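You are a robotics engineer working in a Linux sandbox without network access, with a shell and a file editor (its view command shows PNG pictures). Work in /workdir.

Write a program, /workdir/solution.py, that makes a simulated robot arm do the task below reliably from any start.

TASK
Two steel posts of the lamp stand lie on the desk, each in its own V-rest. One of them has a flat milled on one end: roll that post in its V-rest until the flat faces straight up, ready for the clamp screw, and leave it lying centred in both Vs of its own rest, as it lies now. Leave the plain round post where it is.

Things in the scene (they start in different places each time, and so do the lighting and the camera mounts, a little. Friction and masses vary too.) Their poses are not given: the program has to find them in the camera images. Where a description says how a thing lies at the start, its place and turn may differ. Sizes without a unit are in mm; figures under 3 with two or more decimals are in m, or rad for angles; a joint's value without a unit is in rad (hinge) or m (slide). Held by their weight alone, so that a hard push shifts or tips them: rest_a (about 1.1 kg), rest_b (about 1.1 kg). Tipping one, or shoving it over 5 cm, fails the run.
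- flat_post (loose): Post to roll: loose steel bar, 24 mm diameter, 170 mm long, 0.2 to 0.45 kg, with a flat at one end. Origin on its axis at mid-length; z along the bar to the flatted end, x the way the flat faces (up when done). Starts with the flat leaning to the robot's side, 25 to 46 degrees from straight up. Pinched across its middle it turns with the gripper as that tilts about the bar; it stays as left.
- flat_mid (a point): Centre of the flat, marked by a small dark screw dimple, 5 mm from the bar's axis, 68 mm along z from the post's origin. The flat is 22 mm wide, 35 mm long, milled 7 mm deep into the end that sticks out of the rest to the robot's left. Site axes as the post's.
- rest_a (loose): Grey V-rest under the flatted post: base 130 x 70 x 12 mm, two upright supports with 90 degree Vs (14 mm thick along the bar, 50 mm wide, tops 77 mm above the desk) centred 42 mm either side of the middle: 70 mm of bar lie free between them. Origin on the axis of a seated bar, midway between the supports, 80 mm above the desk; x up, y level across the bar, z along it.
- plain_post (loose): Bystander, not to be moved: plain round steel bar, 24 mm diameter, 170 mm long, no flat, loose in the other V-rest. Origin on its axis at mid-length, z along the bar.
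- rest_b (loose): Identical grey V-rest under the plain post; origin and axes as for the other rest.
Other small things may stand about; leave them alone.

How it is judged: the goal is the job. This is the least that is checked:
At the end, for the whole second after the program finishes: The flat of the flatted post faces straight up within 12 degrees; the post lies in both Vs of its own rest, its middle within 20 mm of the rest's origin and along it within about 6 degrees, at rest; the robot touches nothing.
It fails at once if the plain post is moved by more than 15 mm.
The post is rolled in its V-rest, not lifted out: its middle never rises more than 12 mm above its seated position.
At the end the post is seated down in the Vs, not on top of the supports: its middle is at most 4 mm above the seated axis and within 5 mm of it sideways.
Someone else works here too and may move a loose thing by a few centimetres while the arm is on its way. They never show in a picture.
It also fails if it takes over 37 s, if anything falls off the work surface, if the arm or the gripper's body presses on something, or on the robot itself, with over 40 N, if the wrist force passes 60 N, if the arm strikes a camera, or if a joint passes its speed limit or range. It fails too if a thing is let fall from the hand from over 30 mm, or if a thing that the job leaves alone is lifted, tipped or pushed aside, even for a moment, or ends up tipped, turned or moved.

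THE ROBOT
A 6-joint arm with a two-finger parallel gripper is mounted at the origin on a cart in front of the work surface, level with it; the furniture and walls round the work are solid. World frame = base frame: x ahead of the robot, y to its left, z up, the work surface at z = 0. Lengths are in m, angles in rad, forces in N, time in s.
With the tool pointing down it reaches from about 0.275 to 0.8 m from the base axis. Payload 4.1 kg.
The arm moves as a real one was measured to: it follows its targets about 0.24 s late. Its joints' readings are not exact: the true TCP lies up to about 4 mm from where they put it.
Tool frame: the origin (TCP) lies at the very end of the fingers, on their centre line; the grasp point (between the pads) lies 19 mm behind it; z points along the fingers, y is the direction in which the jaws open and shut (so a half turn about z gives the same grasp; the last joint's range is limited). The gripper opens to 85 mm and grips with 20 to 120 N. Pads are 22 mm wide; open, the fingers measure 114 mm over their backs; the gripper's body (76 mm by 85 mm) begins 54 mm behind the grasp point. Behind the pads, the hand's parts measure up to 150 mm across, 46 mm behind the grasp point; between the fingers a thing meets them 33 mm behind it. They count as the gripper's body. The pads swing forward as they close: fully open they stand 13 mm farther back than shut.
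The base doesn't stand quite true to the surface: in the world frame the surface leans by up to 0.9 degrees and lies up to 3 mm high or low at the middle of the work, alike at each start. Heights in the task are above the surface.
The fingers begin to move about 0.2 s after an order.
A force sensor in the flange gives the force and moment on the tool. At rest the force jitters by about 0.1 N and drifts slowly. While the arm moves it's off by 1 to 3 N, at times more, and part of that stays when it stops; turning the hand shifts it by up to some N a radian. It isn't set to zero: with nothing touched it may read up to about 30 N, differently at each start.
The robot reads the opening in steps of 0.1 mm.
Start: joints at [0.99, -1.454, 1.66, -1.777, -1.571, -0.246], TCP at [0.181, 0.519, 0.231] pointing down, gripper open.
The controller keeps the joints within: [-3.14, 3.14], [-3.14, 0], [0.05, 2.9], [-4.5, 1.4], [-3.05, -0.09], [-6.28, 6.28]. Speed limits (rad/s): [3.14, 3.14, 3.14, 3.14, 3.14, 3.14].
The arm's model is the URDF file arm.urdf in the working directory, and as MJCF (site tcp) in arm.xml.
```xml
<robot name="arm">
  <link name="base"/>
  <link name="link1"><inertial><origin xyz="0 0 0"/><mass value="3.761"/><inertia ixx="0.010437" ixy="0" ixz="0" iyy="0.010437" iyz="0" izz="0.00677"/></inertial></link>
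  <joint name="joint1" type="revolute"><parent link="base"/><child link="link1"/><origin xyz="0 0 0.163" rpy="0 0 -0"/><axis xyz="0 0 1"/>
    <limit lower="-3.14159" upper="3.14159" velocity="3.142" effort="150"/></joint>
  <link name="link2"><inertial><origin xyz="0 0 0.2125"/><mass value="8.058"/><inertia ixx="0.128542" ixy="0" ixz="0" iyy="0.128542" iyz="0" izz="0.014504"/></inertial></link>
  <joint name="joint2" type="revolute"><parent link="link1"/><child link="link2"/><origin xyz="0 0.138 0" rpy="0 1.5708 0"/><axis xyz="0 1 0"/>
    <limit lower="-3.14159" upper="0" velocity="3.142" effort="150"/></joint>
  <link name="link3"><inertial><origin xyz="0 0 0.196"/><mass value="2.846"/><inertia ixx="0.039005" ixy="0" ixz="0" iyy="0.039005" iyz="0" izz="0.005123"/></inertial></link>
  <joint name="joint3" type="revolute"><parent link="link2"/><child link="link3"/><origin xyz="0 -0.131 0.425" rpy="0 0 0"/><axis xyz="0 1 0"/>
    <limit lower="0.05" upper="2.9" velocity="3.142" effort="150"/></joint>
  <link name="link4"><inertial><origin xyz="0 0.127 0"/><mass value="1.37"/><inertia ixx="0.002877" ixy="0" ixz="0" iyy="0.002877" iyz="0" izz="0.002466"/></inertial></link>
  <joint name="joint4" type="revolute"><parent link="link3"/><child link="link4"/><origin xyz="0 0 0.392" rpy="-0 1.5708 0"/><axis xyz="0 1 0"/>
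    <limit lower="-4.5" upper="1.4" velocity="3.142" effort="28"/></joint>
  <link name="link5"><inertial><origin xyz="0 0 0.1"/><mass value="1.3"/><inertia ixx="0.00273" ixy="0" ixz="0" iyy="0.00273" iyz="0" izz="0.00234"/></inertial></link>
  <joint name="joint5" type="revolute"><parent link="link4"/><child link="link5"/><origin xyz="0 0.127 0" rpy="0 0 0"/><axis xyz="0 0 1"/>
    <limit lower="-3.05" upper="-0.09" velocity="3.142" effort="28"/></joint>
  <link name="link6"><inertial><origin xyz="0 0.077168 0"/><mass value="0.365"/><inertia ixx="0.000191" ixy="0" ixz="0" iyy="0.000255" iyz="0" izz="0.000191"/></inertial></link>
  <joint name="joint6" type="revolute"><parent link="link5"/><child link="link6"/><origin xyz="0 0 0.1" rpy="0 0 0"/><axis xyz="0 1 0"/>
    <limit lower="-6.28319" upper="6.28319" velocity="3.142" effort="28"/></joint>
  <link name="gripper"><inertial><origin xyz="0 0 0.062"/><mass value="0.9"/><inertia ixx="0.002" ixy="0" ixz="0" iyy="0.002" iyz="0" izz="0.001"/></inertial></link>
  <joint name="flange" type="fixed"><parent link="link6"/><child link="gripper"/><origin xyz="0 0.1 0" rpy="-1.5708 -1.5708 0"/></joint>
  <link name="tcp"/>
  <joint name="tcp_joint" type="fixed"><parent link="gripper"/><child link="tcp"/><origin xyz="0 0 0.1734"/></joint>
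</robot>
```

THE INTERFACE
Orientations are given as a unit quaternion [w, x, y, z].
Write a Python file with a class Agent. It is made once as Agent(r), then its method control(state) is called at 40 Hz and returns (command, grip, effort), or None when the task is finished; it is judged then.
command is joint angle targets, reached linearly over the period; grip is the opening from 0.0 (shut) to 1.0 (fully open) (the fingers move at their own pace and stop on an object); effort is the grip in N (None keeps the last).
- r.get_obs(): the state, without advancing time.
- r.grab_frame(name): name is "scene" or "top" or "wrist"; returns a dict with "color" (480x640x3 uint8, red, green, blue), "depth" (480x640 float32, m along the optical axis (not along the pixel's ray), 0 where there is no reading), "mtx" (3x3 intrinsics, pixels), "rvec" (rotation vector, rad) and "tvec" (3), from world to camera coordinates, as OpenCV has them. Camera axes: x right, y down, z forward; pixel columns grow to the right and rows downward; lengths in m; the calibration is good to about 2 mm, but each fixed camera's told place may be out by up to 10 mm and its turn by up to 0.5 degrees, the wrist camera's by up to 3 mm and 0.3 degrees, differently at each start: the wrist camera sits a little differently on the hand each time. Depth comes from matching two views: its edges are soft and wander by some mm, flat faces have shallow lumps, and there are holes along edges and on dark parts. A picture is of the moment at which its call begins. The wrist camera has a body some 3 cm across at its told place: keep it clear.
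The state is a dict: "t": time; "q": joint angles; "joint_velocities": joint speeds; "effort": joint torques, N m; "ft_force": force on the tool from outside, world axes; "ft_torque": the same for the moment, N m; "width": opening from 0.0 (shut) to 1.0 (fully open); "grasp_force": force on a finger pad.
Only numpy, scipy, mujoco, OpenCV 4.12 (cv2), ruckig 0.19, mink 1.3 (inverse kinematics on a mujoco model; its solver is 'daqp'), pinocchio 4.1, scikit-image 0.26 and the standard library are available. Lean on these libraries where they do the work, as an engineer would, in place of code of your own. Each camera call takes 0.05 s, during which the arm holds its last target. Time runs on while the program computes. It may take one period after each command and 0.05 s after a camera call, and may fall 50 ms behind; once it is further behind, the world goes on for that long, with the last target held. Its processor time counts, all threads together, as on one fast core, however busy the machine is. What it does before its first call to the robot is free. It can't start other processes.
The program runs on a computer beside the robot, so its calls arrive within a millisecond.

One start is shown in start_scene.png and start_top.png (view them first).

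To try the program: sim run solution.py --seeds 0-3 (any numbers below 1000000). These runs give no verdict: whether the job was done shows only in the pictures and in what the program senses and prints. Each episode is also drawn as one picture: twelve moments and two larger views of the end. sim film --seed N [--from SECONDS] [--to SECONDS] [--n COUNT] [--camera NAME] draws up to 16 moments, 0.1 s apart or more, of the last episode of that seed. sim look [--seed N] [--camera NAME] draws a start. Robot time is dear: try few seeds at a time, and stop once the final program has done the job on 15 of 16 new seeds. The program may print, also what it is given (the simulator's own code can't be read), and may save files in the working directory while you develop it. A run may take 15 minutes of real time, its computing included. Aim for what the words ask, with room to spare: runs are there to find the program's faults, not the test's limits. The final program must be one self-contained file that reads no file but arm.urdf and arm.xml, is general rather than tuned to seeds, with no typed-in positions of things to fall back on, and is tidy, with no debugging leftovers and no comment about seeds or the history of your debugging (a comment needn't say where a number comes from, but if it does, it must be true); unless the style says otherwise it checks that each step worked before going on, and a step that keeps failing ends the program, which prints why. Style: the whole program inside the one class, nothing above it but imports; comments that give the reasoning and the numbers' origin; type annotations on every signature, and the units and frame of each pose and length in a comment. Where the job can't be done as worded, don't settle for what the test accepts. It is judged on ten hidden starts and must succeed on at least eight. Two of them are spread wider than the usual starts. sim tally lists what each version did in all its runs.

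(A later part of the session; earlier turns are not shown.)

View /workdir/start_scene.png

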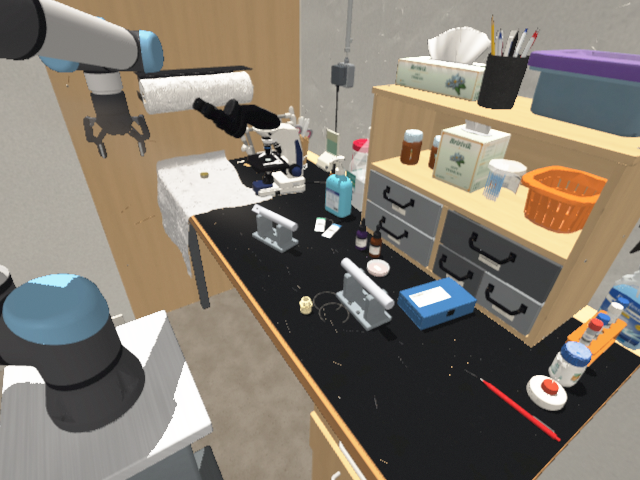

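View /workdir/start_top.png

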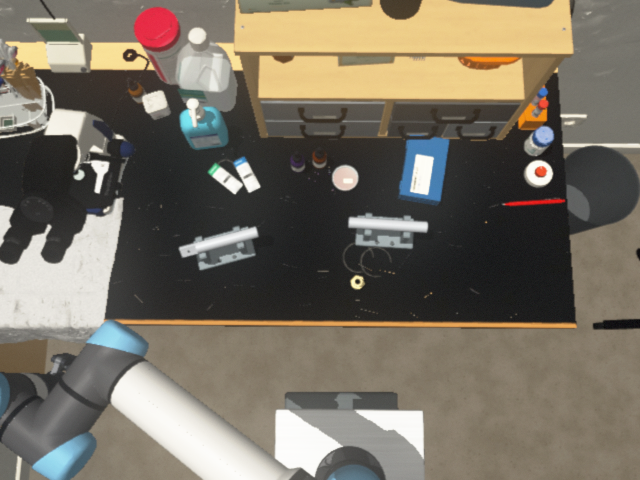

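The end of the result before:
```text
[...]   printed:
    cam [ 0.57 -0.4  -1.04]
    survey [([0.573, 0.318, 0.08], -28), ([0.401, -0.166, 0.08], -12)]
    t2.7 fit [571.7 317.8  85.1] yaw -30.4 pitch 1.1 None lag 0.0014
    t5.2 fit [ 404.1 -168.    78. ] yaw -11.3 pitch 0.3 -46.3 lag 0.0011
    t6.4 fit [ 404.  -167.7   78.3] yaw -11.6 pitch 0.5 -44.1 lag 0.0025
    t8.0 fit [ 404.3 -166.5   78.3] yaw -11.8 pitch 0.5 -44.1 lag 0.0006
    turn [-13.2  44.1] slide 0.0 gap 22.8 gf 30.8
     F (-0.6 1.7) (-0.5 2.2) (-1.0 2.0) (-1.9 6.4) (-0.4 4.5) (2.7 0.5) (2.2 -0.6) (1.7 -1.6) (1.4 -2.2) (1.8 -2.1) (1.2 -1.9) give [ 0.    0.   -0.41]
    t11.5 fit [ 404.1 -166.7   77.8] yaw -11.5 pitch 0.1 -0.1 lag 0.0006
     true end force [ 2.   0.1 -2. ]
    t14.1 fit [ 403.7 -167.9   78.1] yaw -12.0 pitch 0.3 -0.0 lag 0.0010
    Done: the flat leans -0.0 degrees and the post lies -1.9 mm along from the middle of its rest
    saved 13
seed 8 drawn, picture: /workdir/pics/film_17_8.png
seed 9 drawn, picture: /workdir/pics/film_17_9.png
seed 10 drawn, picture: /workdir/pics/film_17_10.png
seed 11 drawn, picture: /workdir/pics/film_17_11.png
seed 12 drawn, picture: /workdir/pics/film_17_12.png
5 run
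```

```bash
cd /workdir; sim film --seed 12 --from 0.8 --to 4.2 --n 9 --camera top
cat > dev/inject.py <<'E'


Base2 = Agent
class Agent(Base2):
    n=0
    def _survey(s):
        return [p._replace(centre=p.centre+[-.035,.04,0]) for p in super()._survey()]
    def _roll_once(s,post,shift):
        s.n+=1
        if s.n==1: post=post._replace(centre=post.centre+[.03,.01,0])
        yield from super()._roll_once(post,shift)
    def _turn(s,pinch,tilt,roll,slide,ff):
        if s.n==2: roll-=.2; slide=.012
        yield from super()._turn(pinch,tilt,roll,slide,ff)
E
cat solution.py dev/tail.py dev/inject.py > dev/inj.py; sim run dev/inj.py --seeds 13
```

```text
picture: /workdir/pics/part_0_12.png
seed 13: ran (27.25 s, 0.07 s of it while the program computed)
  peaks (forces smoothed over 0.04 s; joint_speed as a share of its limit): {'wrist_N': 7.35, 'joint_speed': 0.4}
  printed:
    cam [-0.33  1.2  -0.96]
    survey [([0.466, -0.194, 0.08], -8), ([0.538, 0.27, 0.08], -12)]
    t3.6 fit [532.3 269.9  84.4] yaw -11.1 pitch 0.8 None lag 0.0006
    t7.0 fit [ 457.4 -197.8   78.7] yaw -8.7 pitch 0.4 -45.5 lag 0.0007
    fitfail too little of the post is in view
    Backing off: too little of the post is in view
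    t10.3 fit [ 457.4 -197.5   78.7] yaw -8.8 pitch 0.5 -47.3 lag 0.0018
    t11.7 fit [ 457.  -196.9   78.9] yaw -8.9 pitch 0.9 -45.6 lag 0.0021
    t13.3 fit [ 456.9 -196.2   78.7] yaw -8.7 pitch 0.8 -44.8 lag 0.0005
    turn [-19.8  33.7] slide 0.012 gap 23.0 gf 30.4
     F (-2.1 2.0) (-1.7 1.6) (-2.4 3.1) (-4.1 5.3) (-0.9 4.8) (2.0 3.3) (3.7 0.9) (4.0 0.2) (4.0 0.0) (3.8 -0.1) give [ 1.1e-01  1.2e+01 -1.0e-02]
    t16.4 fit [ 459.  -184.7   78.7] yaw -8.5 pitch 0.5 -11.6 lag 0.0006
     true end force [ 1.1 -0.1 -1.4]
    t18.6 fit [ 459.6 -185.8   78.9] yaw -8.7 pitch 0.5 -10.5 lag 0.0009
    t19.8 fit [ 459.2 -185.3   78.9] yaw -8.9 pitch 0.6 -9.7 lag 0.0019
    t21.4 fit [ 459.1 -184.7   78.7] yaw -8.9 pitch 0.6 -10.0 lag 0.0005
    turn [-4.4  9.8] slide -0.009831876487105562 gap 23.0 gf 30.3
     F (-2.2 2.8) (-2.6 3.8) (-1.1 2.8) (-0.7 1.8) (0.8 0.6) (2.4 -0.6) (2.6 -0.7) give [ 0.   -9.83 -0.04]
    t23.8 fit [ 457.9 -194.4   78.5] yaw -9.0 pitch 0.4 -0.1 lag 0.0004
     true end force [ 1.9  0.9 -0.5]
    t25.9 fit [ 458.  -195.6   78.8] yaw -8.9 pitch 0.6 -0.4 lag 0.0008
    Done: the flat leans -0.4 degrees and the post lies -0.4 mm along from the middle of its rest
    saved 14
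seed 13 drawn, picture: /workdir/pics/film_18_13.png
1 run
```

View /workdir/pics/part_0_12.png

```bash
cd /workdir; cat solution.py; awk 'length>100' solution.py
```

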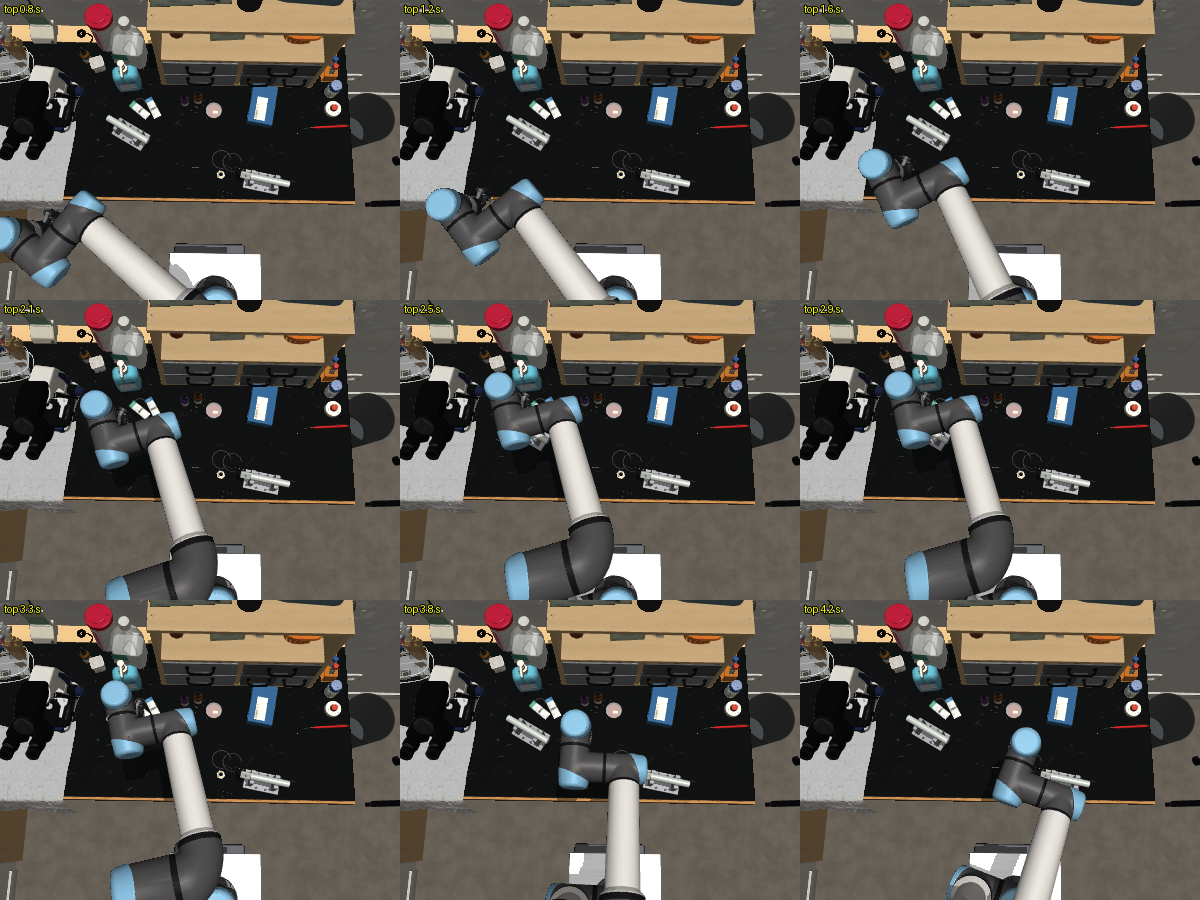

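```text
from collections.abc import Generator
from typing import Any, NamedTuple

import cv2
import mink
import mujoco
import numpy as np
import ruckig
from scipy.optimize import least_squares
from scipy.spatial.transform import Rotation


class Agent:
    """Rolls the flatted post in its V-rest until the flat faces up.

    The top camera finds both posts. The wrist camera tells which has the flat and
    measures its lean. The hand pinches the post across its middle, tilts about the
    post's axis by that lean, lets go, and looks again to check the result.

    Lengths are in m, angles in rad, forces in N, times in s. Frames:
      world: the robot's base frame.
      tool:  origin at the TCP, z along the fingers, y the way the jaws move.
      post:  origin at a post's middle; x level across it, away from the robot;
             y along it, to the robot's left; z up. It does not roll with the post.
    A lean or tilt is a turn about the post frame's y, from straight up; a positive
    one tips the top away from the robot.

    Steps that take time are generators which yield once per control period.
    """

    class Failure(Exception):
        """A step went wrong; the text says why."""

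    class Post(NamedTuple):
        centre: np.ndarray  # middle of the axis, m, world
        axes: np.ndarray  # rotation, post frame to world
        lean: float | None = None  # of the flat, rad; None if no flat was seen

    PERIOD = 0.025  # s, 40 Hz
    TIME_LIMIT = 37.0  # s, from the task
    ATTEMPT_TIME = 11.0  # s, allowed for one approach, roll and check

    # Sizes from the task description, m.
    RADIUS = 0.012
    HALF_LENGTH = 0.085
    AXIS_HEIGHT = 0.080  # seated axis above the desk
    FLAT_OFFSET = 0.005  # axis to flat
    FLAT_LENGTH = 0.035
    SUPPORT_OFFSET = 0.042  # middle of the rest to each support, along the post
    FULL_OPENING = 0.085
    PAD_WIDTH = 0.022
    GRASP_DEPTH = 0.019  # TCP back to the middle of the pads
    PAD_SWING = 0.013  # how much farther back the pads stand when fully open

    # Distances of the TCP from the post's axis, m, back along the fingers.
    LOOK_STANDOFF = 0.09  # the wrist camera sees the whole post and its surroundings
    NEAR_STANDOFF = 0.03  # the fingertips still clear the post by 18 mm

    OPENING = 0.7  # 60 mm: 18 mm free each side, and the lower finger stays high
    GRIP_FORCE = 30.0  # N, ample for a post that weighs at most 4.4 N
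    BUMP_FORCE = 12.0  # N, well above the sensor's 1 to 3 N error in motion
    MAX_ROLL = np.radians(60)  # per grasp; keeps the hand's body off the rest
    GOOD_LEAN = np.radians(4)  # a third of the task's 12 degrees
    GOOD_SHIFT = 0.006  # m, post off the rest's middle; the task allows 20 mm

    def __init__(self, r: Any) -> None:
        self.model = mujoco.MjModel.from_xml_path("arm.xml")
        self.arm = mink.Configuration(self.model)
        self.tcp_task = mink.FrameTask("tcp", "site", 1.0, 1.0)
        self.limits = [mink.ConfigurationLimit(self.model)]
        self.robot = r
        self.state = r.get_obs()
        self.command = np.array(self.state["q"])  # joint targets, rad
        self.grip = 1.0
        # Commanded TCP pose: position in m and rotation, tool to world.
        self.position, self.rotation = self._tcp_pose(self.command)
        self.camera_error = np.zeros(3)  # of wrist camera points, m, tool frame
        self.steps = self._run()

    def control(self, state: dict) -> tuple[np.ndarray, float, float] | None:
        self.state = state
        try:
            next(self.steps)
        except StopIteration:
            return None
        except self.Failure as failure:
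            print(f"Stopped: {failure}")
            return None
        return self.command, self.grip, self.GRIP_FORCE

    # ------------------------------------------------------------------ the job

    def _run(self) -> Generator[None, None, None]:
        self._calibrate_wrist_camera()
        post, shift = yield from self._find_flatted_post()
        trouble = "none"
        while abs(post.lean) > self.GOOD_LEAN or abs(shift) > self.GOOD_SHIFT:
            if self.state["t"] > self.TIME_LIMIT - self.ATTEMPT_TIME:
                raise self.Failure(f"no time for another try: {self._describe(post, shift)};"
                                   f" last trouble: {trouble}")
            try:
                yield from self._roll_once(post, shift)
            except self.Failure as failure:
                trouble = str(failure)
                print(f"Backing off: {trouble}")
            yield from self._release_and_withdraw()
            post, shift = yield from self._inspect(post)
            if post.lean is None:
                raise self.Failure("the flat can no longer be seen")
        print(f"Done: {self._describe(post, shift)}")

    def _describe(self, post: Post, shift: float) -> str:
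        """Words for the post's state; shift is in m along the post, from the rest's middle."""
        return (f"the flat leans {np.degrees(post.lean):.1f} degrees and the post lies "
                f"{1000 * shift:.1f} mm along from the middle of its rest")

    def _find_flatted_post(self) -> Generator[None, None, tuple[Post, float]]:
        """Visits the posts from left to right; returns what _inspect saw of the flatted one."""
        guesses = sorted(self._survey(), key=self._bearing, reverse=True)
        trouble = "none"
        for guess in guesses * 2:
            if self.state["t"] > self.TIME_LIMIT - self.ATTEMPT_TIME:
                break
            try:
                post, shift = yield from self._inspect(guess)
            except self.Failure as failure:
                trouble = str(failure)
                continue
            if post.lean is not None:
                return post, shift
        raise self.Failure(f"no flat found on {len(guesses)} post(s); last trouble: {trouble}")

    def _bearing(self, post: Post) -> float:
        """Direction of the post from the base, rad about world z."""
        return float(np.arctan2(post.centre[1], post.centre[0]))

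    def _inspect(self, guess: Post) -> Generator[None, None, tuple[Post, float]]:
        """Looks down on a post; returns it and its shift from the rest's middle (m, post y)."""
        trouble = "the post keeps moving"
        for _ in range(4):
            yield from self._travel(*self._hand_pose(guess, 0.0, self.LOOK_STANDOFF))
            points, eye = self._wrist_points()
            # It may have been moved by a few cm, and the other post may be in view too.
            found = self._match_posts(points[:, :2] - guess.centre[:2],
                                      points[:, 2] - guess.centre[2], 0.2)
            distances = [np.linalg.norm(offset) for offset, _ in found]  # m
            if not found or min(distances) > 0.1:
                trouble = "no post under the wrist camera"
                continue
            offset, axes = found[np.argmin(distances)]
            guess = self.Post(guess.centre + np.r_[offset, 0.0], axes)
            if min(distances) > 0.02:
                continue  # too oblique a view of the flat: move over it first
            try:
                post = self._fit_post(points, eye, self._with_seen_height(points, guess))
                return post, self._shift_in_rest(points, post)
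            except self.Failure as failure:
                trouble = str(failure)
        raise self.Failure(trouble)

    def _roll_once(self, post: Post, shift: float) -> Generator[None, None, None]:
        """Grasps and rolls the post, undoing its shift (m, post y) in the rest as well."""
        self.grip = self.OPENING
        # The roll is shared between both sides of upright. A near post gets more of it
        # on the far side, so the wrist clears the upper arm; a far post gets more on
        # the near side, so the wrist stays out of what stands at the back of the desk.
        # At 0.49 m ahead of the base there is room for even shares.
        roll = np.clip(-post.lean, -self.MAX_ROLL, self.MAX_ROLL)
        share = np.clip((0.49 - post.centre[0]) / 0.2, -0.6, 0.6)
        tilt = (share * abs(roll) - roll) / 2

        # A look before and after the fingers go down catches a post that was moved.
        yield from self._move(*self._hand_pose(post, tilt, self.NEAR_STANDOFF))
        post = self._look_again(post, 0.008)
        slide = -shift if abs(shift) > self.GOOD_SHIFT else 0.0  # m, post y
        # Half the slide either side of the rest's middle keeps the fingers off the supports.
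        pinch = post._replace(centre=post.centre + post.axes[:, 1] * slide / 2)
        yield from self._move(*self._hand_pose(pinch, tilt, -self.GRASP_DEPTH), guarded=True)
        lean = (post.lean + self._look_again(post, 0.003).lean) / 2

        free_force = yield from self._mean_force()
        yield from self._close_on_post()
        roll = np.clip(-lean, -self.MAX_ROLL, self.MAX_ROLL)
        yield from self._turn(pinch, tilt, roll, slide, free_force)

    def _look_again(self, post: Post, tolerance: float) -> Post:
        """Measures the flatted post anew; it must be within tolerance (m) of where it was."""
        seen = self._fit_post(*self._wrist_points(), post)
        if seen.lean is None:
            raise self.Failure("the flat is not where it was")
        if (np.linalg.norm(seen.centre - post.centre) > tolerance
                or seen.axes[:, 1] @ post.axes[:, 1] < np.cos(np.radians(4))):
            raise self.Failure("the post has moved")
        return seen

    def _close_on_post(self) -> Generator[None, None, None]:
        self.grip = 0.0
        for _ in range(round(2.0 / self.PERIOD)):
            yield
            if self.state["grasp_force"] > self.GRIP_FORCE / 2:
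                break
        yield from self._wait(0.2)
        gap = self.state["width"] * self.FULL_OPENING  # m
        if abs(gap - 2 * self.RADIUS) > 0.004:
            raise self.Failure(f"the jaws stopped at {1000 * gap:.1f} mm, not on the post")

    def _turn(self, pinch: Post, tilt: float, roll: float, slide: float,
              free_force: np.ndarray) -> Generator[None, None, None]:
        """Tilts the hand from tilt by roll (rad) about the post and slides it (m, post y).

        The arm is stiff, so the pivot gives way to the force from the Vs, which is the
        reading less free_force (N, world). The post thus stays down in the Vs without
        being forced against them.
        """
        give = np.zeros(3)  # m, post frame
        shares = self._profile(max(abs(roll) / 0.5, abs(slide) / 0.02), 0.4)
        for share in shares + [1.0] * round(0.6 / self.PERIOD):
            force = (self.state["ft_force"] - free_force) @ pinch.axes  # N, post frame
            if np.linalg.norm(force) > 30.0:  # half the wrist's limit
                raise self.Failure("the post jams in its rest")
            # The aim is 3 N up from the Vs and none sideways, give or take the sensor's
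            # 3 N error. The gain (m/s per N) is low because the arm answers 0.24 s late;
            # 4 mm of give covers the arm's position error.
            error = force - [0.0, 0.0, 3.0]
            excess = (error - np.clip(error, -3.0, 3.0)) * [1, 0, 1]
            give = np.clip(give + 0.0002 * excess * self.PERIOD, -0.004, 0.004)
            pivot = pinch.centre + pinch.axes @ (give + [0.0, share * slide, 0.0])  # m, world
            self._command_pose(*self._hand_pose(pinch._replace(centre=pivot),
                                                tilt + share * roll, -self.GRASP_DEPTH))
            yield

    def _release_and_withdraw(self) -> Generator[None, None, None]:
        """Opens the jaws and backs out along the fingers until they are clear of the post."""
        self.grip = self.OPENING
        for _ in range(round(2.0 / self.PERIOD)):
            yield
            if self.state["width"] > self.OPENING - 0.1:
                break
        else:
            raise self.Failure("the jaws do not open")
        back = self.GRASP_DEPTH + self.NEAR_STANDOFF  # m, along the fingers
        yield from self._move(self.position - self.rotation[:, 2] * back, self.rotation,
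                              settle=False)

    # ------------------------------------------------------------------ vision

    def _points(self, camera: str) -> tuple[np.ndarray, np.ndarray]:
        """A camera's depth points (n x 3) and its own place, both in m, world."""
        frame = self.robot.grab_frame(camera)
        rows, columns = np.nonzero(frame["depth"])
        depth = frame["depth"][rows, columns]
        k = frame["mtx"]
        local = np.column_stack([(columns - k[0, 2]) / k[0, 0] * depth,
                                 (rows - k[1, 2]) / k[1, 1] * depth, depth])
        to_camera = cv2.Rodrigues(np.asarray(frame["rvec"], float))[0]
        eye = -np.ravel(frame["tvec"]) @ to_camera
        return local @ to_camera + eye, eye

    def _wrist_points(self) -> tuple[np.ndarray, np.ndarray]:
        """As _points for the wrist camera (m, world), less its mounting error."""
        points, eye = self._points("wrist")
        error = self.rotation @ self.camera_error
        return points - error, eye - error

    def _calibrate_wrist_camera(self) -> None:
        """Measures the camera's mounting error on the open pads, whose place is known.

        Left in, its 3 mm would make the hand push the post up the side of the Vs.
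        """
        position, rotation = self._tcp_pose(self.state["q"])
        half_gap = self.state["width"] * self.FULL_OPENING / 2  # m
        pad_middle = -self.GRASP_DEPTH - self.PAD_SWING  # m, tool z
        pad_back = pad_middle - self.GRASP_DEPTH  # m, tool z
        # Three pictures fill each other's holes on the dark rubber.
        points = np.vstack([self._points("wrist")[0] for _ in range(3)])
        p = (points - position) @ rotation  # m, tool
        x, y, z = p[(np.abs(np.abs(p[:, 1]) - half_gap) < 0.008) & (np.abs(p[:, 0]) < 0.018)].T

        def face(coordinates: np.ndarray) -> float:
            """The place (m, tool) of one face of a pad, from its points' coordinates."""
            if len(coordinates) < 50:
                raise self.Failure("the wrist camera does not see the pads")
            return float(np.median(coordinates))

        # The camera sees the gripping faces, the side faces turned towards it, and the
        # nearest 8 mm of the back faces.
        midway = np.abs(z - pad_middle) < 0.011
        gripping = midway & (np.abs(x) < 0.006)
        across = (face(y[gripping & (y < 0)]) + face(y[gripping & (y > 0)])) / 2
        in_pad = np.abs(np.abs(y - across) - half_gap - 0.0025) < 0.0015
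        side = face(x[in_pad & midway])
        back = face(z[in_pad & (np.abs(z - pad_back) < 0.007) & (np.abs(side - x - 0.005) < 0.003)])
        self.camera_error = np.array([side - self.PAD_WIDTH / 2, across, back - pad_back])

    def _survey(self) -> list[Post]:
        """Rough poses of the posts from the top camera, while the arm is still out of its way."""
        posts = []
        for _ in range(3):
            points, _ = self._points("top")
            reach = np.hypot(points[:, 0], points[:, 1])  # m
            points = points[(points[:, 0] > 0.25) & (reach < 0.9)]  # past the cart, near reach
            # The camera's told pose is off by a centimetre or so: heights count from a plane
            # fitted to the desk, and the posts are put at their nominal height.
            design = np.column_stack([points[:, :2], np.ones(len(points))])
            height = points[:, 2]  # m, above the desk
            for band in (0.04, 0.015, 0.006):
                on_desk = np.abs(height) < band
                plane = np.linalg.lstsq(design[on_desk], points[on_desk, 2], rcond=None)[0]
                height = points[:, 2] - design @ plane
            middle = np.median(points[on_desk, :2], axis=0)  # m, world
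            xy = points[:, :2] - middle
            # A ridge with no room for the hand (75 mm round its axis) above it is furniture,
            # such as a handle.
            tall = xy[(height > self.AXIS_HEIGHT + 0.06) & (height < 0.35)]
            found = [self.Post(np.r_[middle + offset, self.AXIS_HEIGHT], axes)
                     for offset, axes in self._match_posts(xy, height - self.AXIS_HEIGHT, 0.65)
                     if np.sum(np.linalg.norm(tall - offset, axis=1) < 0.075) < 50]
            posts = max(posts, found[:2], key=len)
            if len(posts) == 2:
                break
        return posts

    def _match_posts(self, xy: np.ndarray, height: np.ndarray,
                     span: float) -> list[tuple[np.ndarray, np.ndarray]]:
        """Finds post-shaped ridges, the best first, by template matching in a plan view.

        xy (m, world axes, searched to +-span) and height (m, above a seated axis) give
        the points. Returns each ridge's middle in the same xy and its post frame's axes.
        """
        cell = 0.004  # m, two pixels of the top camera
        size = round(2 * span / cell)
        level = (np.abs(height - 0.007) < 0.023) & (np.abs(xy).max(axis=1) < span - cell)
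        plan = np.zeros((size, size), np.float32)
        plan[tuple(((xy[level] + span) / cell).astype(int).T)] = 1.0

        # The score is the filled share of the post's outline less that of a border round
        # it, so wide things of the same height score nothing.
        grid_x, grid_y = np.mgrid[-26:27, -26:27] * cell
        yaws = np.radians(np.arange(-60, 61, 4))
        scores = []
        for yaw in yaws:
            across = np.abs(grid_x * np.cos(yaw) + grid_y * np.sin(yaw))
            along = np.abs(grid_y * np.cos(yaw) - grid_x * np.sin(yaw))
            outline = (across < self.RADIUS) & (along < self.HALF_LENGTH)
            border = (across < 0.032) & (along < self.HALF_LENGTH + 0.012) & ~outline
            template = outline / outline.sum() - border / border.sum()
            scores.append(cv2.filter2D(plan, -1, template, borderType=cv2.BORDER_CONSTANT))
        scores = np.array(scores)

        found = []
        while scores.max() > 0.4:
            k, i, j = np.unravel_index(scores.argmax(), scores.shape)
            found.append(((np.array([i, j]) + 0.5) * cell - span,
                          Rotation.from_euler("z", yaws[k]).as_matrix()))
            # Blank this post: no other can be within a rest's width and a post's length.
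            scores[:, max(i - 15, 0):i + 16, max(j - 35, 0):j + 36] = 0.0
        return found

    def _with_seen_height(self, points: np.ndarray, guess: Post) -> Post:
        """The guess, put one radius under the crest that the points (m, world) show there."""
        p = (points[np.abs(points[:, 2] - guess.centre[2]) < 0.035] - guess.centre) @ guess.axes
        crest = p[(np.abs(p[:, 0]) < self.RADIUS) & (np.abs(p[:, 1]) < 0.03), 2]  # m, post z
        if len(crest) < 100:
            raise self.Failure("the post's middle is not in view")
        rise = np.percentile(crest, 85) - self.RADIUS  # m
        return guess._replace(centre=guess.centre + guess.axes[:, 2] * rise)

    def _fit_post(self, points: np.ndarray, eye: np.ndarray, guess: Post) -> Post:
        """Fits a post near guess to points seen from eye (both m, world)."""
        points = points[np.abs(points[:, 2] - guess.centre[2]) < 0.025]
        points = points[np.linalg.norm(points - guess.centre, axis=1) < 0.12]
        centre, axes = guess.centre, guess.axes

        def off_surface(line: np.ndarray, p: np.ndarray) -> np.ndarray:
            """Distance (m) of p (m, post frame) outside a cylinder; line: x, z and slopes."""
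            return np.hypot(p[:, 0] - line[0] - line[2] * p[:, 1],
                            p[:, 2] - line[1] - line[3] * p[:, 1]) - self.RADIUS

        # Each pass takes a thinner shell round the round part. Depth is smeared towards
        # the outline, so only the side that faces the camera is used.
        for shell in (0.010, 0.004, 0.002):
            p = (points - centre) @ axes
            view = ((eye - centre) @ axes)[[0, 2]]
            radial = np.hypot(p[:, 0], p[:, 2])
            facing = p[:, [0, 2]] @ view / np.linalg.norm(view) > 0.5 * radial
            p = p[facing & (np.abs(radial - self.RADIUS) < shell)
                  & (p[:, 1] > -0.075) & (p[:, 1] < 0.040)]
            if len(p) < 600:
                raise self.Failure("too little of the post is in view")
            fit = least_squares(off_surface, np.zeros(4), args=(p[::3],), loss="soft_l1",
                                f_scale=0.0005, x_scale=[0.001, 0.001, 0.02, 0.02])
            centre = centre + axes @ [fit.x[0], 0.0, fit.x[1]]
            along = axes @ [fit.x[2], 1.0, fit.x[3]]
            along /= np.linalg.norm(along)
            across = np.cross(along, [0.0, 0.0, 1.0])
            across /= np.linalg.norm(across)
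            axes = np.column_stack([across, along, np.cross(across, along)])
        if fit.fun.std() > 0.001:  # depth noise alone leaves about 0.6 mm
            raise self.Failure("what is in view is not a 24 mm bar")

        # The left end is where the run of points along the top first breaks off.
        p = (points - centre) @ axes
        p = p[(np.hypot(p[:, 0], p[:, 2]) < self.RADIUS + 0.002) & (p[:, 1] > 0.0)]
        run = np.r_[np.sort(p[p[:, 2] > 0.0, 1]), np.inf]
        last = np.argmax(np.diff(run) > 0.004) if len(run) > 1 else 0
        if last < 200:
            raise self.Failure("the post's end is not in view")
        end = run[last - 10]  # m, post y; the last few points are strays
        on_end = (p[:, 1] < end - 0.004) & (p[:, 1] > end - self.FLAT_LENGTH + 0.004)
        return self.Post(centre + axes[:, 1] * (end - self.HALF_LENGTH), axes,
                         self._flat_lean(p[on_end][:, [0, 2]]))

    def _flat_lean(self, section: np.ndarray) -> float | None:
        """Lean (rad) of the flat in an end's cross-section (m, post x and z), if it has one."""

        def split(lean: float) -> tuple[np.ndarray, np.ndarray]:
            """Each point's place across and height over a flat at that lean (rad), m."""
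            return (section @ [np.cos(lean), -np.sin(lean)],
                    section @ [np.sin(lean), np.cos(lean)] - self.FLAT_OFFSET)

        # The middle 14 mm of the flat is clear of the soft edges, and lies inside the
        # steel of a plain post, where there can be no points.
        leans = np.radians(np.arange(-80, 81, 4))
        votes = [np.sum((np.abs(across) < 0.007) & (np.abs(over) < 0.0012))
                 for across, over in map(split, leans)]
        if max(votes) < max(100, 0.2 * len(section)):
            return None
        lean = leans[np.argmax(votes)]
        for _ in range(3):
            across, over = split(lean)
            face = (np.abs(across) < 0.007) & (np.abs(over) < 0.0025)
            lean -= np.arctan(np.polyfit(across[face], over[face], 1)[0])
        return float(lean)

    def _shift_in_rest(self, points: np.ndarray, post: Post) -> float:
        """The post's shift from its rest's middle (m, post y), given points in m, world.

        The supports' tops show on both sides of the post, 3 mm below a seated axis;
        finding all four there also shows that the post lies in both Vs.
        """
        p = (points[np.abs(points[:, 2] - post.centre[2]) < 0.015] - post.centre) @ post.axes
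        p = p[(np.abs(np.abs(p[:, 0]) - 0.019) < 0.004) & (np.abs(p[:, 2] + 0.003) < 0.0035)]
        places = []
        for side in (-1, 1):
            for support in (-self.SUPPORT_OFFSET, self.SUPPORT_OFFSET):
                top = p[(side * p[:, 0] > 0) & (np.abs(p[:, 1] - support) < self.SUPPORT_OFFSET)]
                if len(top) < 20:
                    raise self.Failure("the post is not seen lying in both Vs")
                places.append(np.median(top[:, 1]))
        return -float(np.mean(places))

    # ------------------------------------------------------------------ motion

    def _tcp_pose(self, q: np.ndarray) -> tuple[np.ndarray, np.ndarray]:
        """TCP position (m) and rotation in the world at joint angles q (rad)."""
        self.arm.update(q)
        pose = self.arm.get_transform_frame_to_world("tcp", "site")
        return pose.translation(), pose.rotation().as_matrix()

    def _hand_pose(self, post: Post, tilt: float, standoff: float) -> tuple[np.ndarray, np.ndarray]:
        """TCP pose (m, world) that points at the post from tilt (rad) and standoff (m).

        Tool x runs along the post to the left, which puts the wrist camera over the flat.
        """
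        upright = np.array([[0.0, 1.0, 0.0], [1.0, 0.0, 0.0], [0.0, 0.0, -1.0]])
        rotation = post.axes @ Rotation.from_euler("y", tilt).as_matrix() @ upright
        return post.centre - rotation[:, 2] * standoff, rotation

    def _command_pose(self, position: np.ndarray, rotation: np.ndarray) -> None:
        """Sets the joint targets for a TCP pose (m, world) close to the last one."""
        self.arm.update(self.command)
        self.tcp_task.set_target(
            mink.SE3.from_rotation_and_translation(mink.SO3.from_matrix(rotation), position))
        for _ in range(2):
            step = mink.solve_ik(self.arm, [self.tcp_task], 1.0, "daqp", 1e-6, limits=self.limits)
            self.arm.integrate_inplace(step, 1.0)
        too_fast = np.abs(self.arm.q - self.command).max() > 2.8 * self.PERIOD  # limit 3.14 rad/s
        if too_fast or np.linalg.norm(self.tcp_task.compute_error(self.arm)) > 0.002:
            raise self.Failure("the arm cannot follow the path")
        self.command, self.position, self.rotation = self.arm.q.copy(), position, rotation

    def _profile(self, cruise: float, ramp: float) -> list[float]:
        """Jerk-limited progress from 0 to 1, one value per period.

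        The way would take cruise (s) at top speed, which is reached in about ramp (s).
        """
        speed = 1.0 / max(cruise, 0.01)
        limits = ruckig.InputParameter(1)
        limits.target_position = [1.0]
        limits.max_velocity = [speed]
        limits.max_acceleration = [speed / ramp]
        limits.max_jerk = [4 * speed / ramp**2]
        trajectory = ruckig.Trajectory(1)
        ruckig.Ruckig(1).calculate(limits, trajectory)
        times = np.arange(self.PERIOD, trajectory.duration, self.PERIOD)
        return [trajectory.at_time(t)[0][0] for t in times] + [1.0]

    def _travel(self, position: np.ndarray, rotation: np.ndarray) -> Generator[None, None, None]:
        """Moves to a TCP pose (m, world) over the desk.

        A long way is bent towards the base, to 0.42 m from its axis, so that the hand
        passes in front of the tall things on the desk, yet stays in easy reach.
        """
        via = None
        if np.linalg.norm(position - self.position) > 0.15:
            via = (self.position + position) / 2
            via[:2] *= 0.42 / np.linalg.norm(via[:2])
        yield from self._move(position, rotation, via=via)

    def _move(self, position: np.ndarray, rotation: np.ndarray, via: np.ndarray | None = None,
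              guarded: bool = False, settle: bool = True) -> Generator[None, None, None]:
        """Moves the TCP to a pose (m, world), straight or curving towards via (m, world).

        A guarded move is slow and fails when the hand touches something.
        """
        start, start_rotation = self.position, self.rotation
        via = (start + position) / 2 if via is None else via
        turn = Rotation.from_matrix(rotation @ start_rotation.T).as_rotvec()
        length = np.linalg.norm(via - start) + np.linalg.norm(position - via)  # m
        speed = 0.06 if guarded else 0.35  # m/s
        shares = self._profile(max(length / speed, np.linalg.norm(turn) / 0.9),  # 0.9 rad/s
                               0.2 if guarded else 0.35)
        free_force = self.state["ft_force"].copy()  # N, world

        # The arm trails its targets by 0.24 s; after twice that it is all but still.
        for s in shares + [1.0] * (round(0.48 / self.PERIOD) if settle else 0):
            if guarded and np.linalg.norm(self.state["ft_force"] - free_force) > self.BUMP_FORCE:
                self.command = np.array(self.state["q"])
                self.position, self.rotation = self._tcp_pose(self.command)
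                raise self.Failure("the hand touched something on its way down")
            self._command_pose((1 - s) ** 2 * start + 2 * s * (1 - s) * via + s**2 * position,
                               Rotation.from_rotvec(s * turn).as_matrix() @ start_rotation)
            yield
        if settle and np.abs(self.state["q"] - self.command).max() > 0.01:
            raise self.Failure("the arm did not reach its target")

    def _wait(self, duration: float) -> Generator[None, None, None]:
        """Holds the targets for duration (s)."""
        for _ in range(round(duration / self.PERIOD)):
            yield

    def _mean_force(self) -> Generator[None, None, np.ndarray]:
        """The force reading (N, world) averaged over 0.1 s."""
        readings = []
        for _ in self._wait(0.1):
            yield
            readings.append(self.state["ft_force"])
        return np.mean(readings, axis=0)
```

```bash
cd /workdir; python - <<'E'
s=open('solution.py').read()
def rep(a,b):
    global s
    assert s.count(a)==1,a
    s=s.replace(a,b)
rep("self._look_again(post, 0.003)","self._look_again(post, 0.004)")
rep("        # A look before and after the fingers go down catches a post that was moved.\n",
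"        # A look before and after the fingers go down catches a post that was moved;\n        # views of a post at rest agree to about 2 mm.\n")
rep("while scores.max() > 0.4:","while scores.max() > 0.4:  # a post in full view scores about 0.75")
rep("            # Blank this post: no other can be within a rest's width and a post's length.\n",
"            # Blank 60 mm across and 140 mm along: no other post's middle fits in there.\n")
rep("        level = (np","        # From the supports' tops to the post's crest, with a centimetre or more to spare.\n        level = (np")
rep("        # the outline, so only the side that faces the camera is used.\n","        # the outline, so only the side within 60 degrees of facing the camera is used.\n")
rep("        shares = self._profile(max(abs(roll) / 0.5, abs(slide) / 0.02), 0.4)\n","        # 0.5 rad/s and 20 mm/s, then 0.6 s more for the arm to catch up.\n        shares = self._profile(max(abs(roll) / 0.5, abs(slide) / 0.02), 0.4)\n")
open('solution.py','w').write(s)
E
sim run solution.py --seeds 100-107
```

```text
seed 100: ran (12.17 s, 0.09 s of it while the program computed)
  peaks (forces smoothed over 0.04 s; joint_speed as a share of its limit): {'wrist_N': 5.8, 'joint_speed': 0.35}
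  printed:
    Done: the flat leans 0.6 degrees and the post lies -1.6 mm along from the middle of its rest
seed 101: ran (14.07 s, 0.1 s of it while the program computed)
  peaks (forces smoothed over 0.04 s; joint_speed as a share of its limit): {'wrist_N': 6.3, 'joint_speed': 0.38}
  printed:
    Done: the flat leans -0.5 degrees and the post lies -1.7 mm along from the middle of its rest
seed 102: ran (11.97 s)
  peaks (forces smoothed over 0.04 s; joint_speed as a share of its limit): {'wrist_N': 6.54, 'joint_speed': 0.37}
  printed:
    Done: the flat leans 0.2 degrees and the post lies -1.9 mm along from the middle of its rest
seed 103: ran (14.65 s, 0.12 s of it while the program computed)
  peaks (forces smoothed over 0.04 s; joint_speed as a share of its limit): {'wrist_N': 6.49, 'joint_speed': 0.34}
  printed:
    Done: the flat leans -0.3 degrees and the post lies -1.8 mm along from the middle of its rest
seed 104: ran (12.17 s, 0.15 s of it while the program computed)
  peaks (forces smoothed over 0.04 s; joint_speed as a share of its limit): {'wrist_N': 7.49, 'joint_speed': 0.39}
  printed:
    Done: the flat leans 1.3 degrees and the post lies -2.3 mm along from the middle of its rest
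seed 105: ran (12.52 s, 0.12 s of it while the program computed)
  peaks (forces smoothed over 0.04 s; joint_speed as a share of its limit): {'wrist_N': 7.97, 'joint_speed': 0.34}
  printed:
    Done: the flat leans -0.9 degrees and the post lies -1.9 mm along from the middle of its rest
seed 106: ran (14.15 s, 0.17 s of it while the program computed)
  peaks (forces smoothed over 0.04 s; joint_speed as a share of its limit): {'wrist_N': 4.87, 'joint_speed': 0.33}
  printed:
    Done: the flat leans 0.1 degrees and the post lies -2.8 mm along from the middle of its rest
seed 107: ran (13.07 s, 0.12 s of it while the program computed)
  peaks (forces smoothed over 0.04 s; joint_speed as a share of its limit): {'wrist_N': 9.18, 'joint_speed': 0.46}
  printed:
    Done: the flat leans -0.8 degrees and the post lies -2.8 mm along from the middle of its rest
seed 100 drawn, picture: /workdir/pics/film_26_100.png
seed 101 drawn, picture: /workdir/pics/film_26_101.png
seed 102 drawn, picture: /workdir/pics/film_26_102.png
seed 103 drawn, picture: /workdir/pics/film_26_103.png
seed 104 drawn, picture: /workdir/pics/film_26_104.png
seed 105 drawn, picture: /workdir/pics/film_26_105.png
seed 106 drawn, picture: /workdir/pics/film_26_106.png
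seed 107 drawn, picture: /workdir/pics/film_26_107.png
8 run
```

```bash
cd /workdir; sim run solution.py --seeds 108-115 | grep -v drawn; python - <<'E'
import cv2,glob,numpy as np
W=[];T=[]
for s in range(100,116):
    im=cv2.imread(sorted(glob.glob(f'pics/film_*_{s}.png'))[-1])
    w=cv2.resize(im[755:1025,230:390],None,fx=1.5,fy=1.5,interpolation=cv2.INTER_CUBIC);cv2.putText(w,str(s),(2,18),0,.6,(0,255,255));W.append(w)
    T.append(np.hstack([im[60:225,40:280],im[510:675,940:1180]]))
cv2.imwrite('pics/w.png',np.vstack([np.hstack(W[:8]),np.hstack(W[8:])]))
cv2.imwrite('pics/t.png',np.vstack([np.hstack(T[i:i+4]) for i in range(0,16,4)]))
E
sim tally
```

View /workdir/pics/w.png

View /workdir/pics/t.png

```text
seed 108: ran (12.12 s, 0.09 s of it while the program computed)
  peaks (forces smoothed over 0.04 s; joint_speed as a share of its limit): {'wrist_N': 6.78, 'joint_speed': 0.31}
  printed:
    Done: the flat leans -1.1 degrees and the post lies -1.9 mm along from the middle of its rest
seed 109: ran (15.67 s, 0.12 s of it while the program computed)
  peaks (forces smoothed over 0.04 s; joint_speed as a share of its limit): {'wrist_N': 7.35, 'joint_speed': 0.39}
  printed:
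    Done: the flat leans 1.1 degrees and the post lies -1.9 mm along from the middle of its rest
seed 110: ran (15.74 s, 0.12 s of it while the program computed)
  peaks (forces smoothed over 0.04 s; joint_speed as a share of its limit): {'wrist_N': 10.31, 'joint_speed': 0.34}
  printed:
    Done: the flat leans -0.2 degrees and the post lies -2.1 mm along from the middle of its rest
seed 111: ran (13.1 s, 0.12 s of it while the program computed)
  peaks (forces smoothed over 0.04 s; joint_speed as a share of its limit): {'wrist_N': 8.93, 'joint_speed': 0.5}
  printed:
    Done: the flat leans 0.1 degrees and the post lies -1.7 mm along from the middle of its rest
seed 112: ran (11.98 s, 0.13 s of it while the program computed)
  peaks (forces smoothed over 0.04 s; joint_speed as a share of its limit): {'wrist_N': 9.28, 'joint_speed': 0.37}
  printed:
    Done: the flat leans 1.8 degrees and the post lies -1.8 mm along from the middle of its rest
seed 113: ran (12.7 s, 0.1 s of it while the program computed)
  peaks (forces smoothed over 0.04 s; joint_speed as a share of its limit): {'wrist_N': 5.88, 'joint_speed': 0.48}
  printed:
    Done: the flat leans 0.1 degrees and the post lies -2.7 mm along from the middle of its rest
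seed 114: ran (14.26 s, 0.11 s of it while the program computed)
  peaks (forces smoothed over 0.04 s; joint_speed as a share of its limit): {'wrist_N': 7.72, 'joint_speed': 0.41}
  printed:
    Done: the flat leans 0.8 degrees and the post lies -1.8 mm along from the middle of its rest
seed 115: ran (14.67 s, 0.12 s of it while the program computed)
  peaks (forces smoothed over 0.04 s; joint_speed as a share of its limit): {'wrist_N': 6.47, 'joint_speed': 0.32}
  printed:
    Done: the flat leans 0.6 degrees and the post lies -3.5 mm along from the middle of its rest
8 run
version 1, dev/grab.py: 1 runs, on seeds 0; peak wrist force 0 N, highest fall 0 mm, largest shift of a thing to be left alone 0 mm
version 2, dev/collect.py: 1 runs, on seeds 1; peak wrist force 1 N, highest fall 0 mm, largest shift of a thing to be left alone 0 mm
version 3, dev/dbg.py: 3 runs, on seeds 0-2; peak wrist force 7 N, highest fall 0 mm, largest shift of a thing to be left alone 0 mm
version 4, dev/dbg.py: 6 runs, on seeds 3-8; peak wrist force 70 N, highest fall 0 mm, largest shift of a thing to be left alone 0 mm
version 5, dev/dbg.py: 6 runs, on seeds 5,8-12; peak wrist force 10 N, highest fall 0 mm, largest shift of a thing to be left alone 0 mm
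version 6, dev/inj.py: 1 runs, on seeds 13; peak wrist force 7 N, highest fall 0 mm, largest shift of a thing to be left alone 0 mm
version 7, solution.py as it stands: 16 runs, on seeds 100-115; peak wrist force 10 N, highest fall 0 mm, largest shift of a thing to be left alone 0 mm
```

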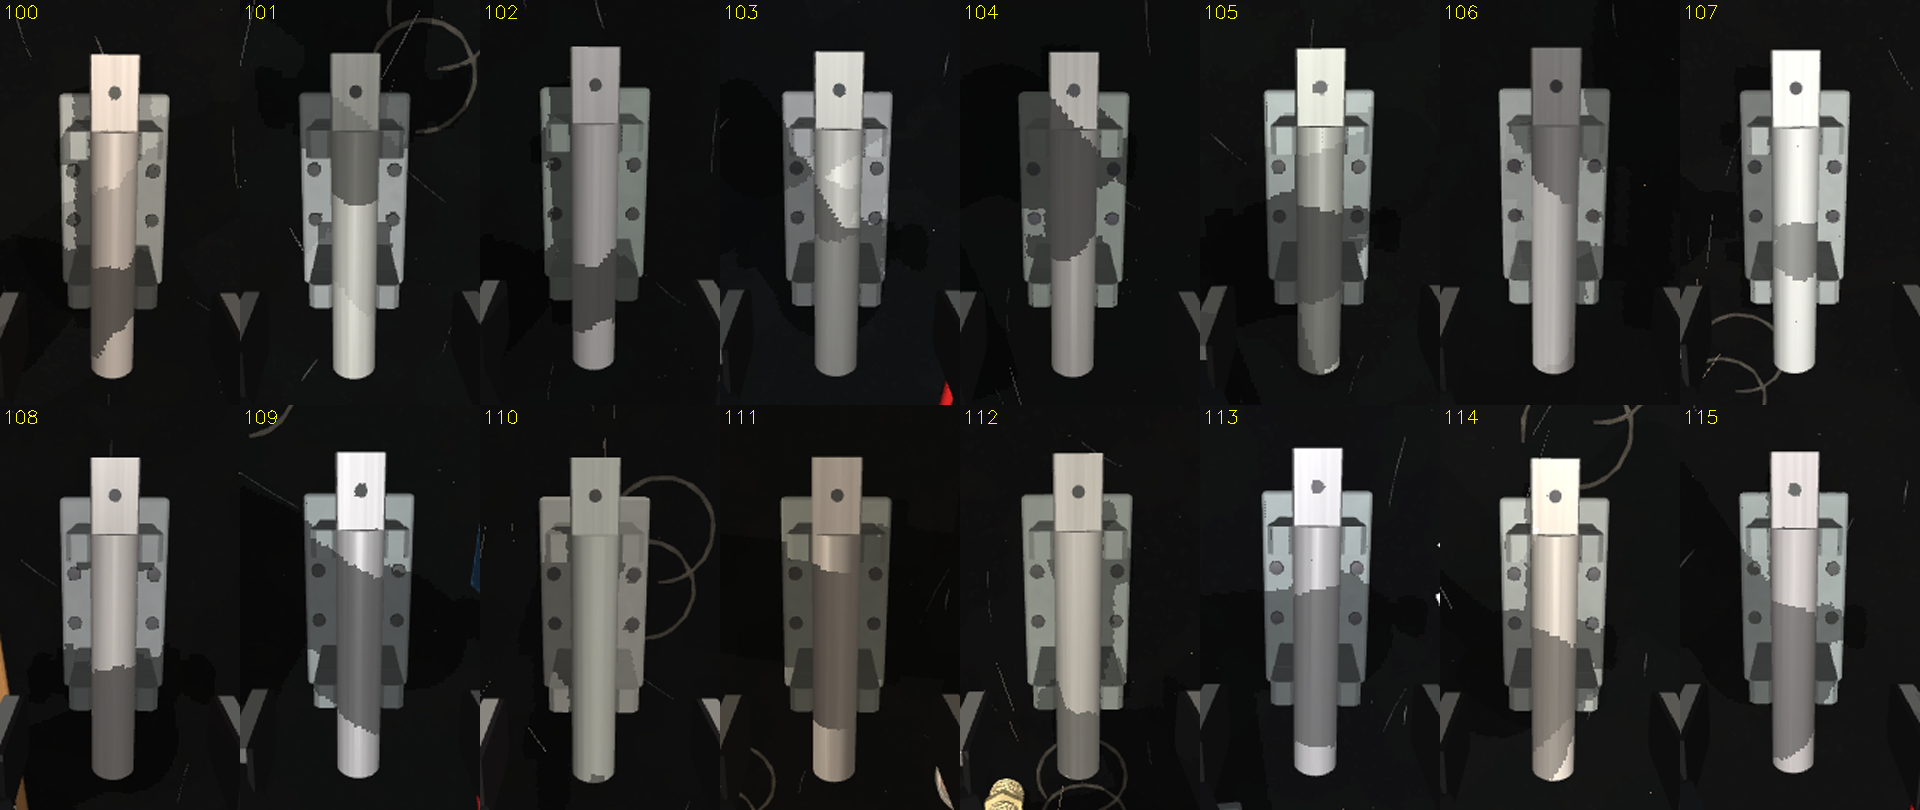

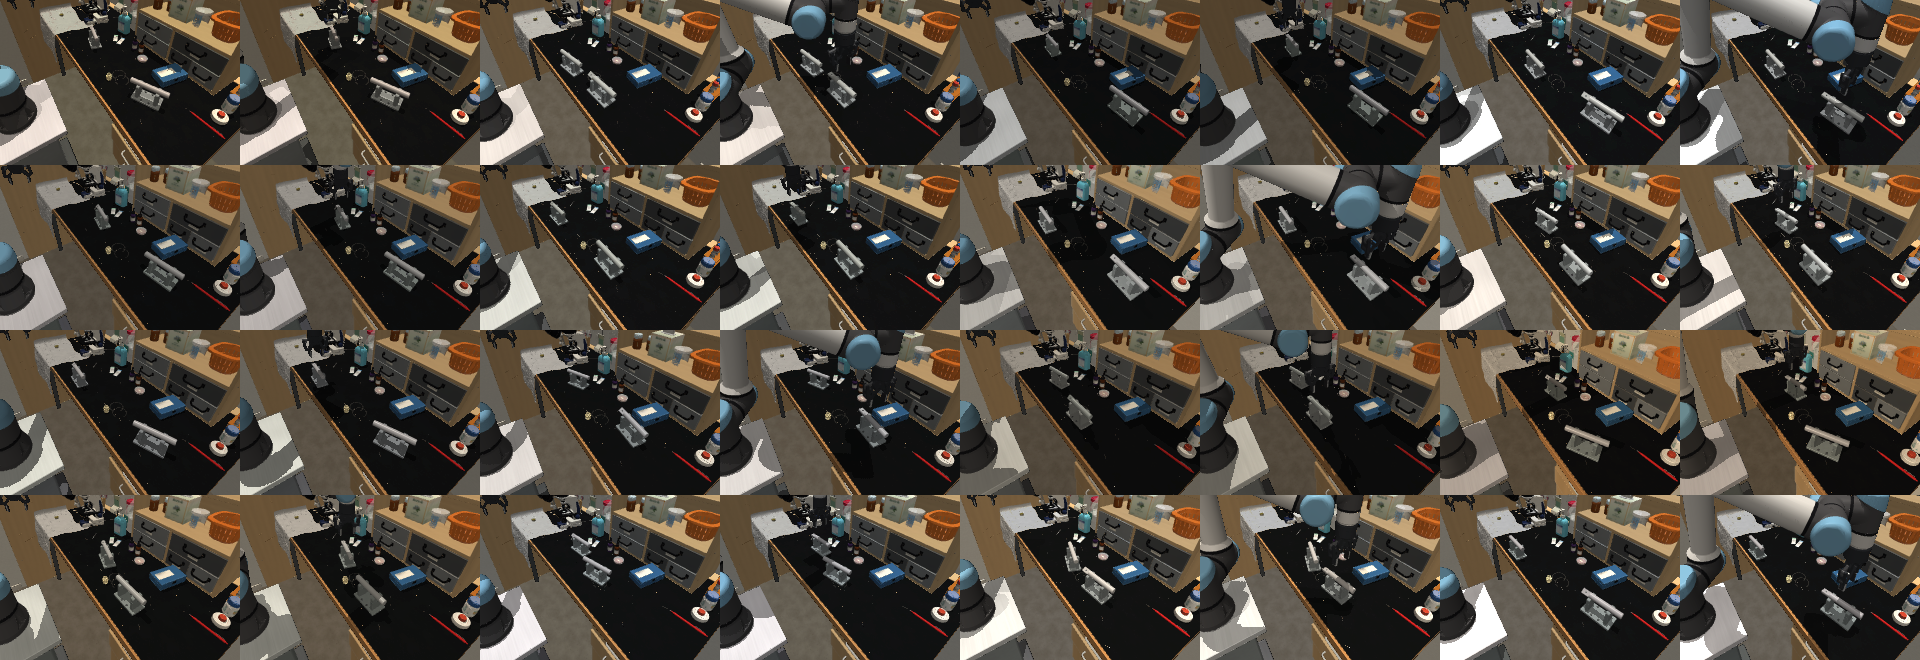

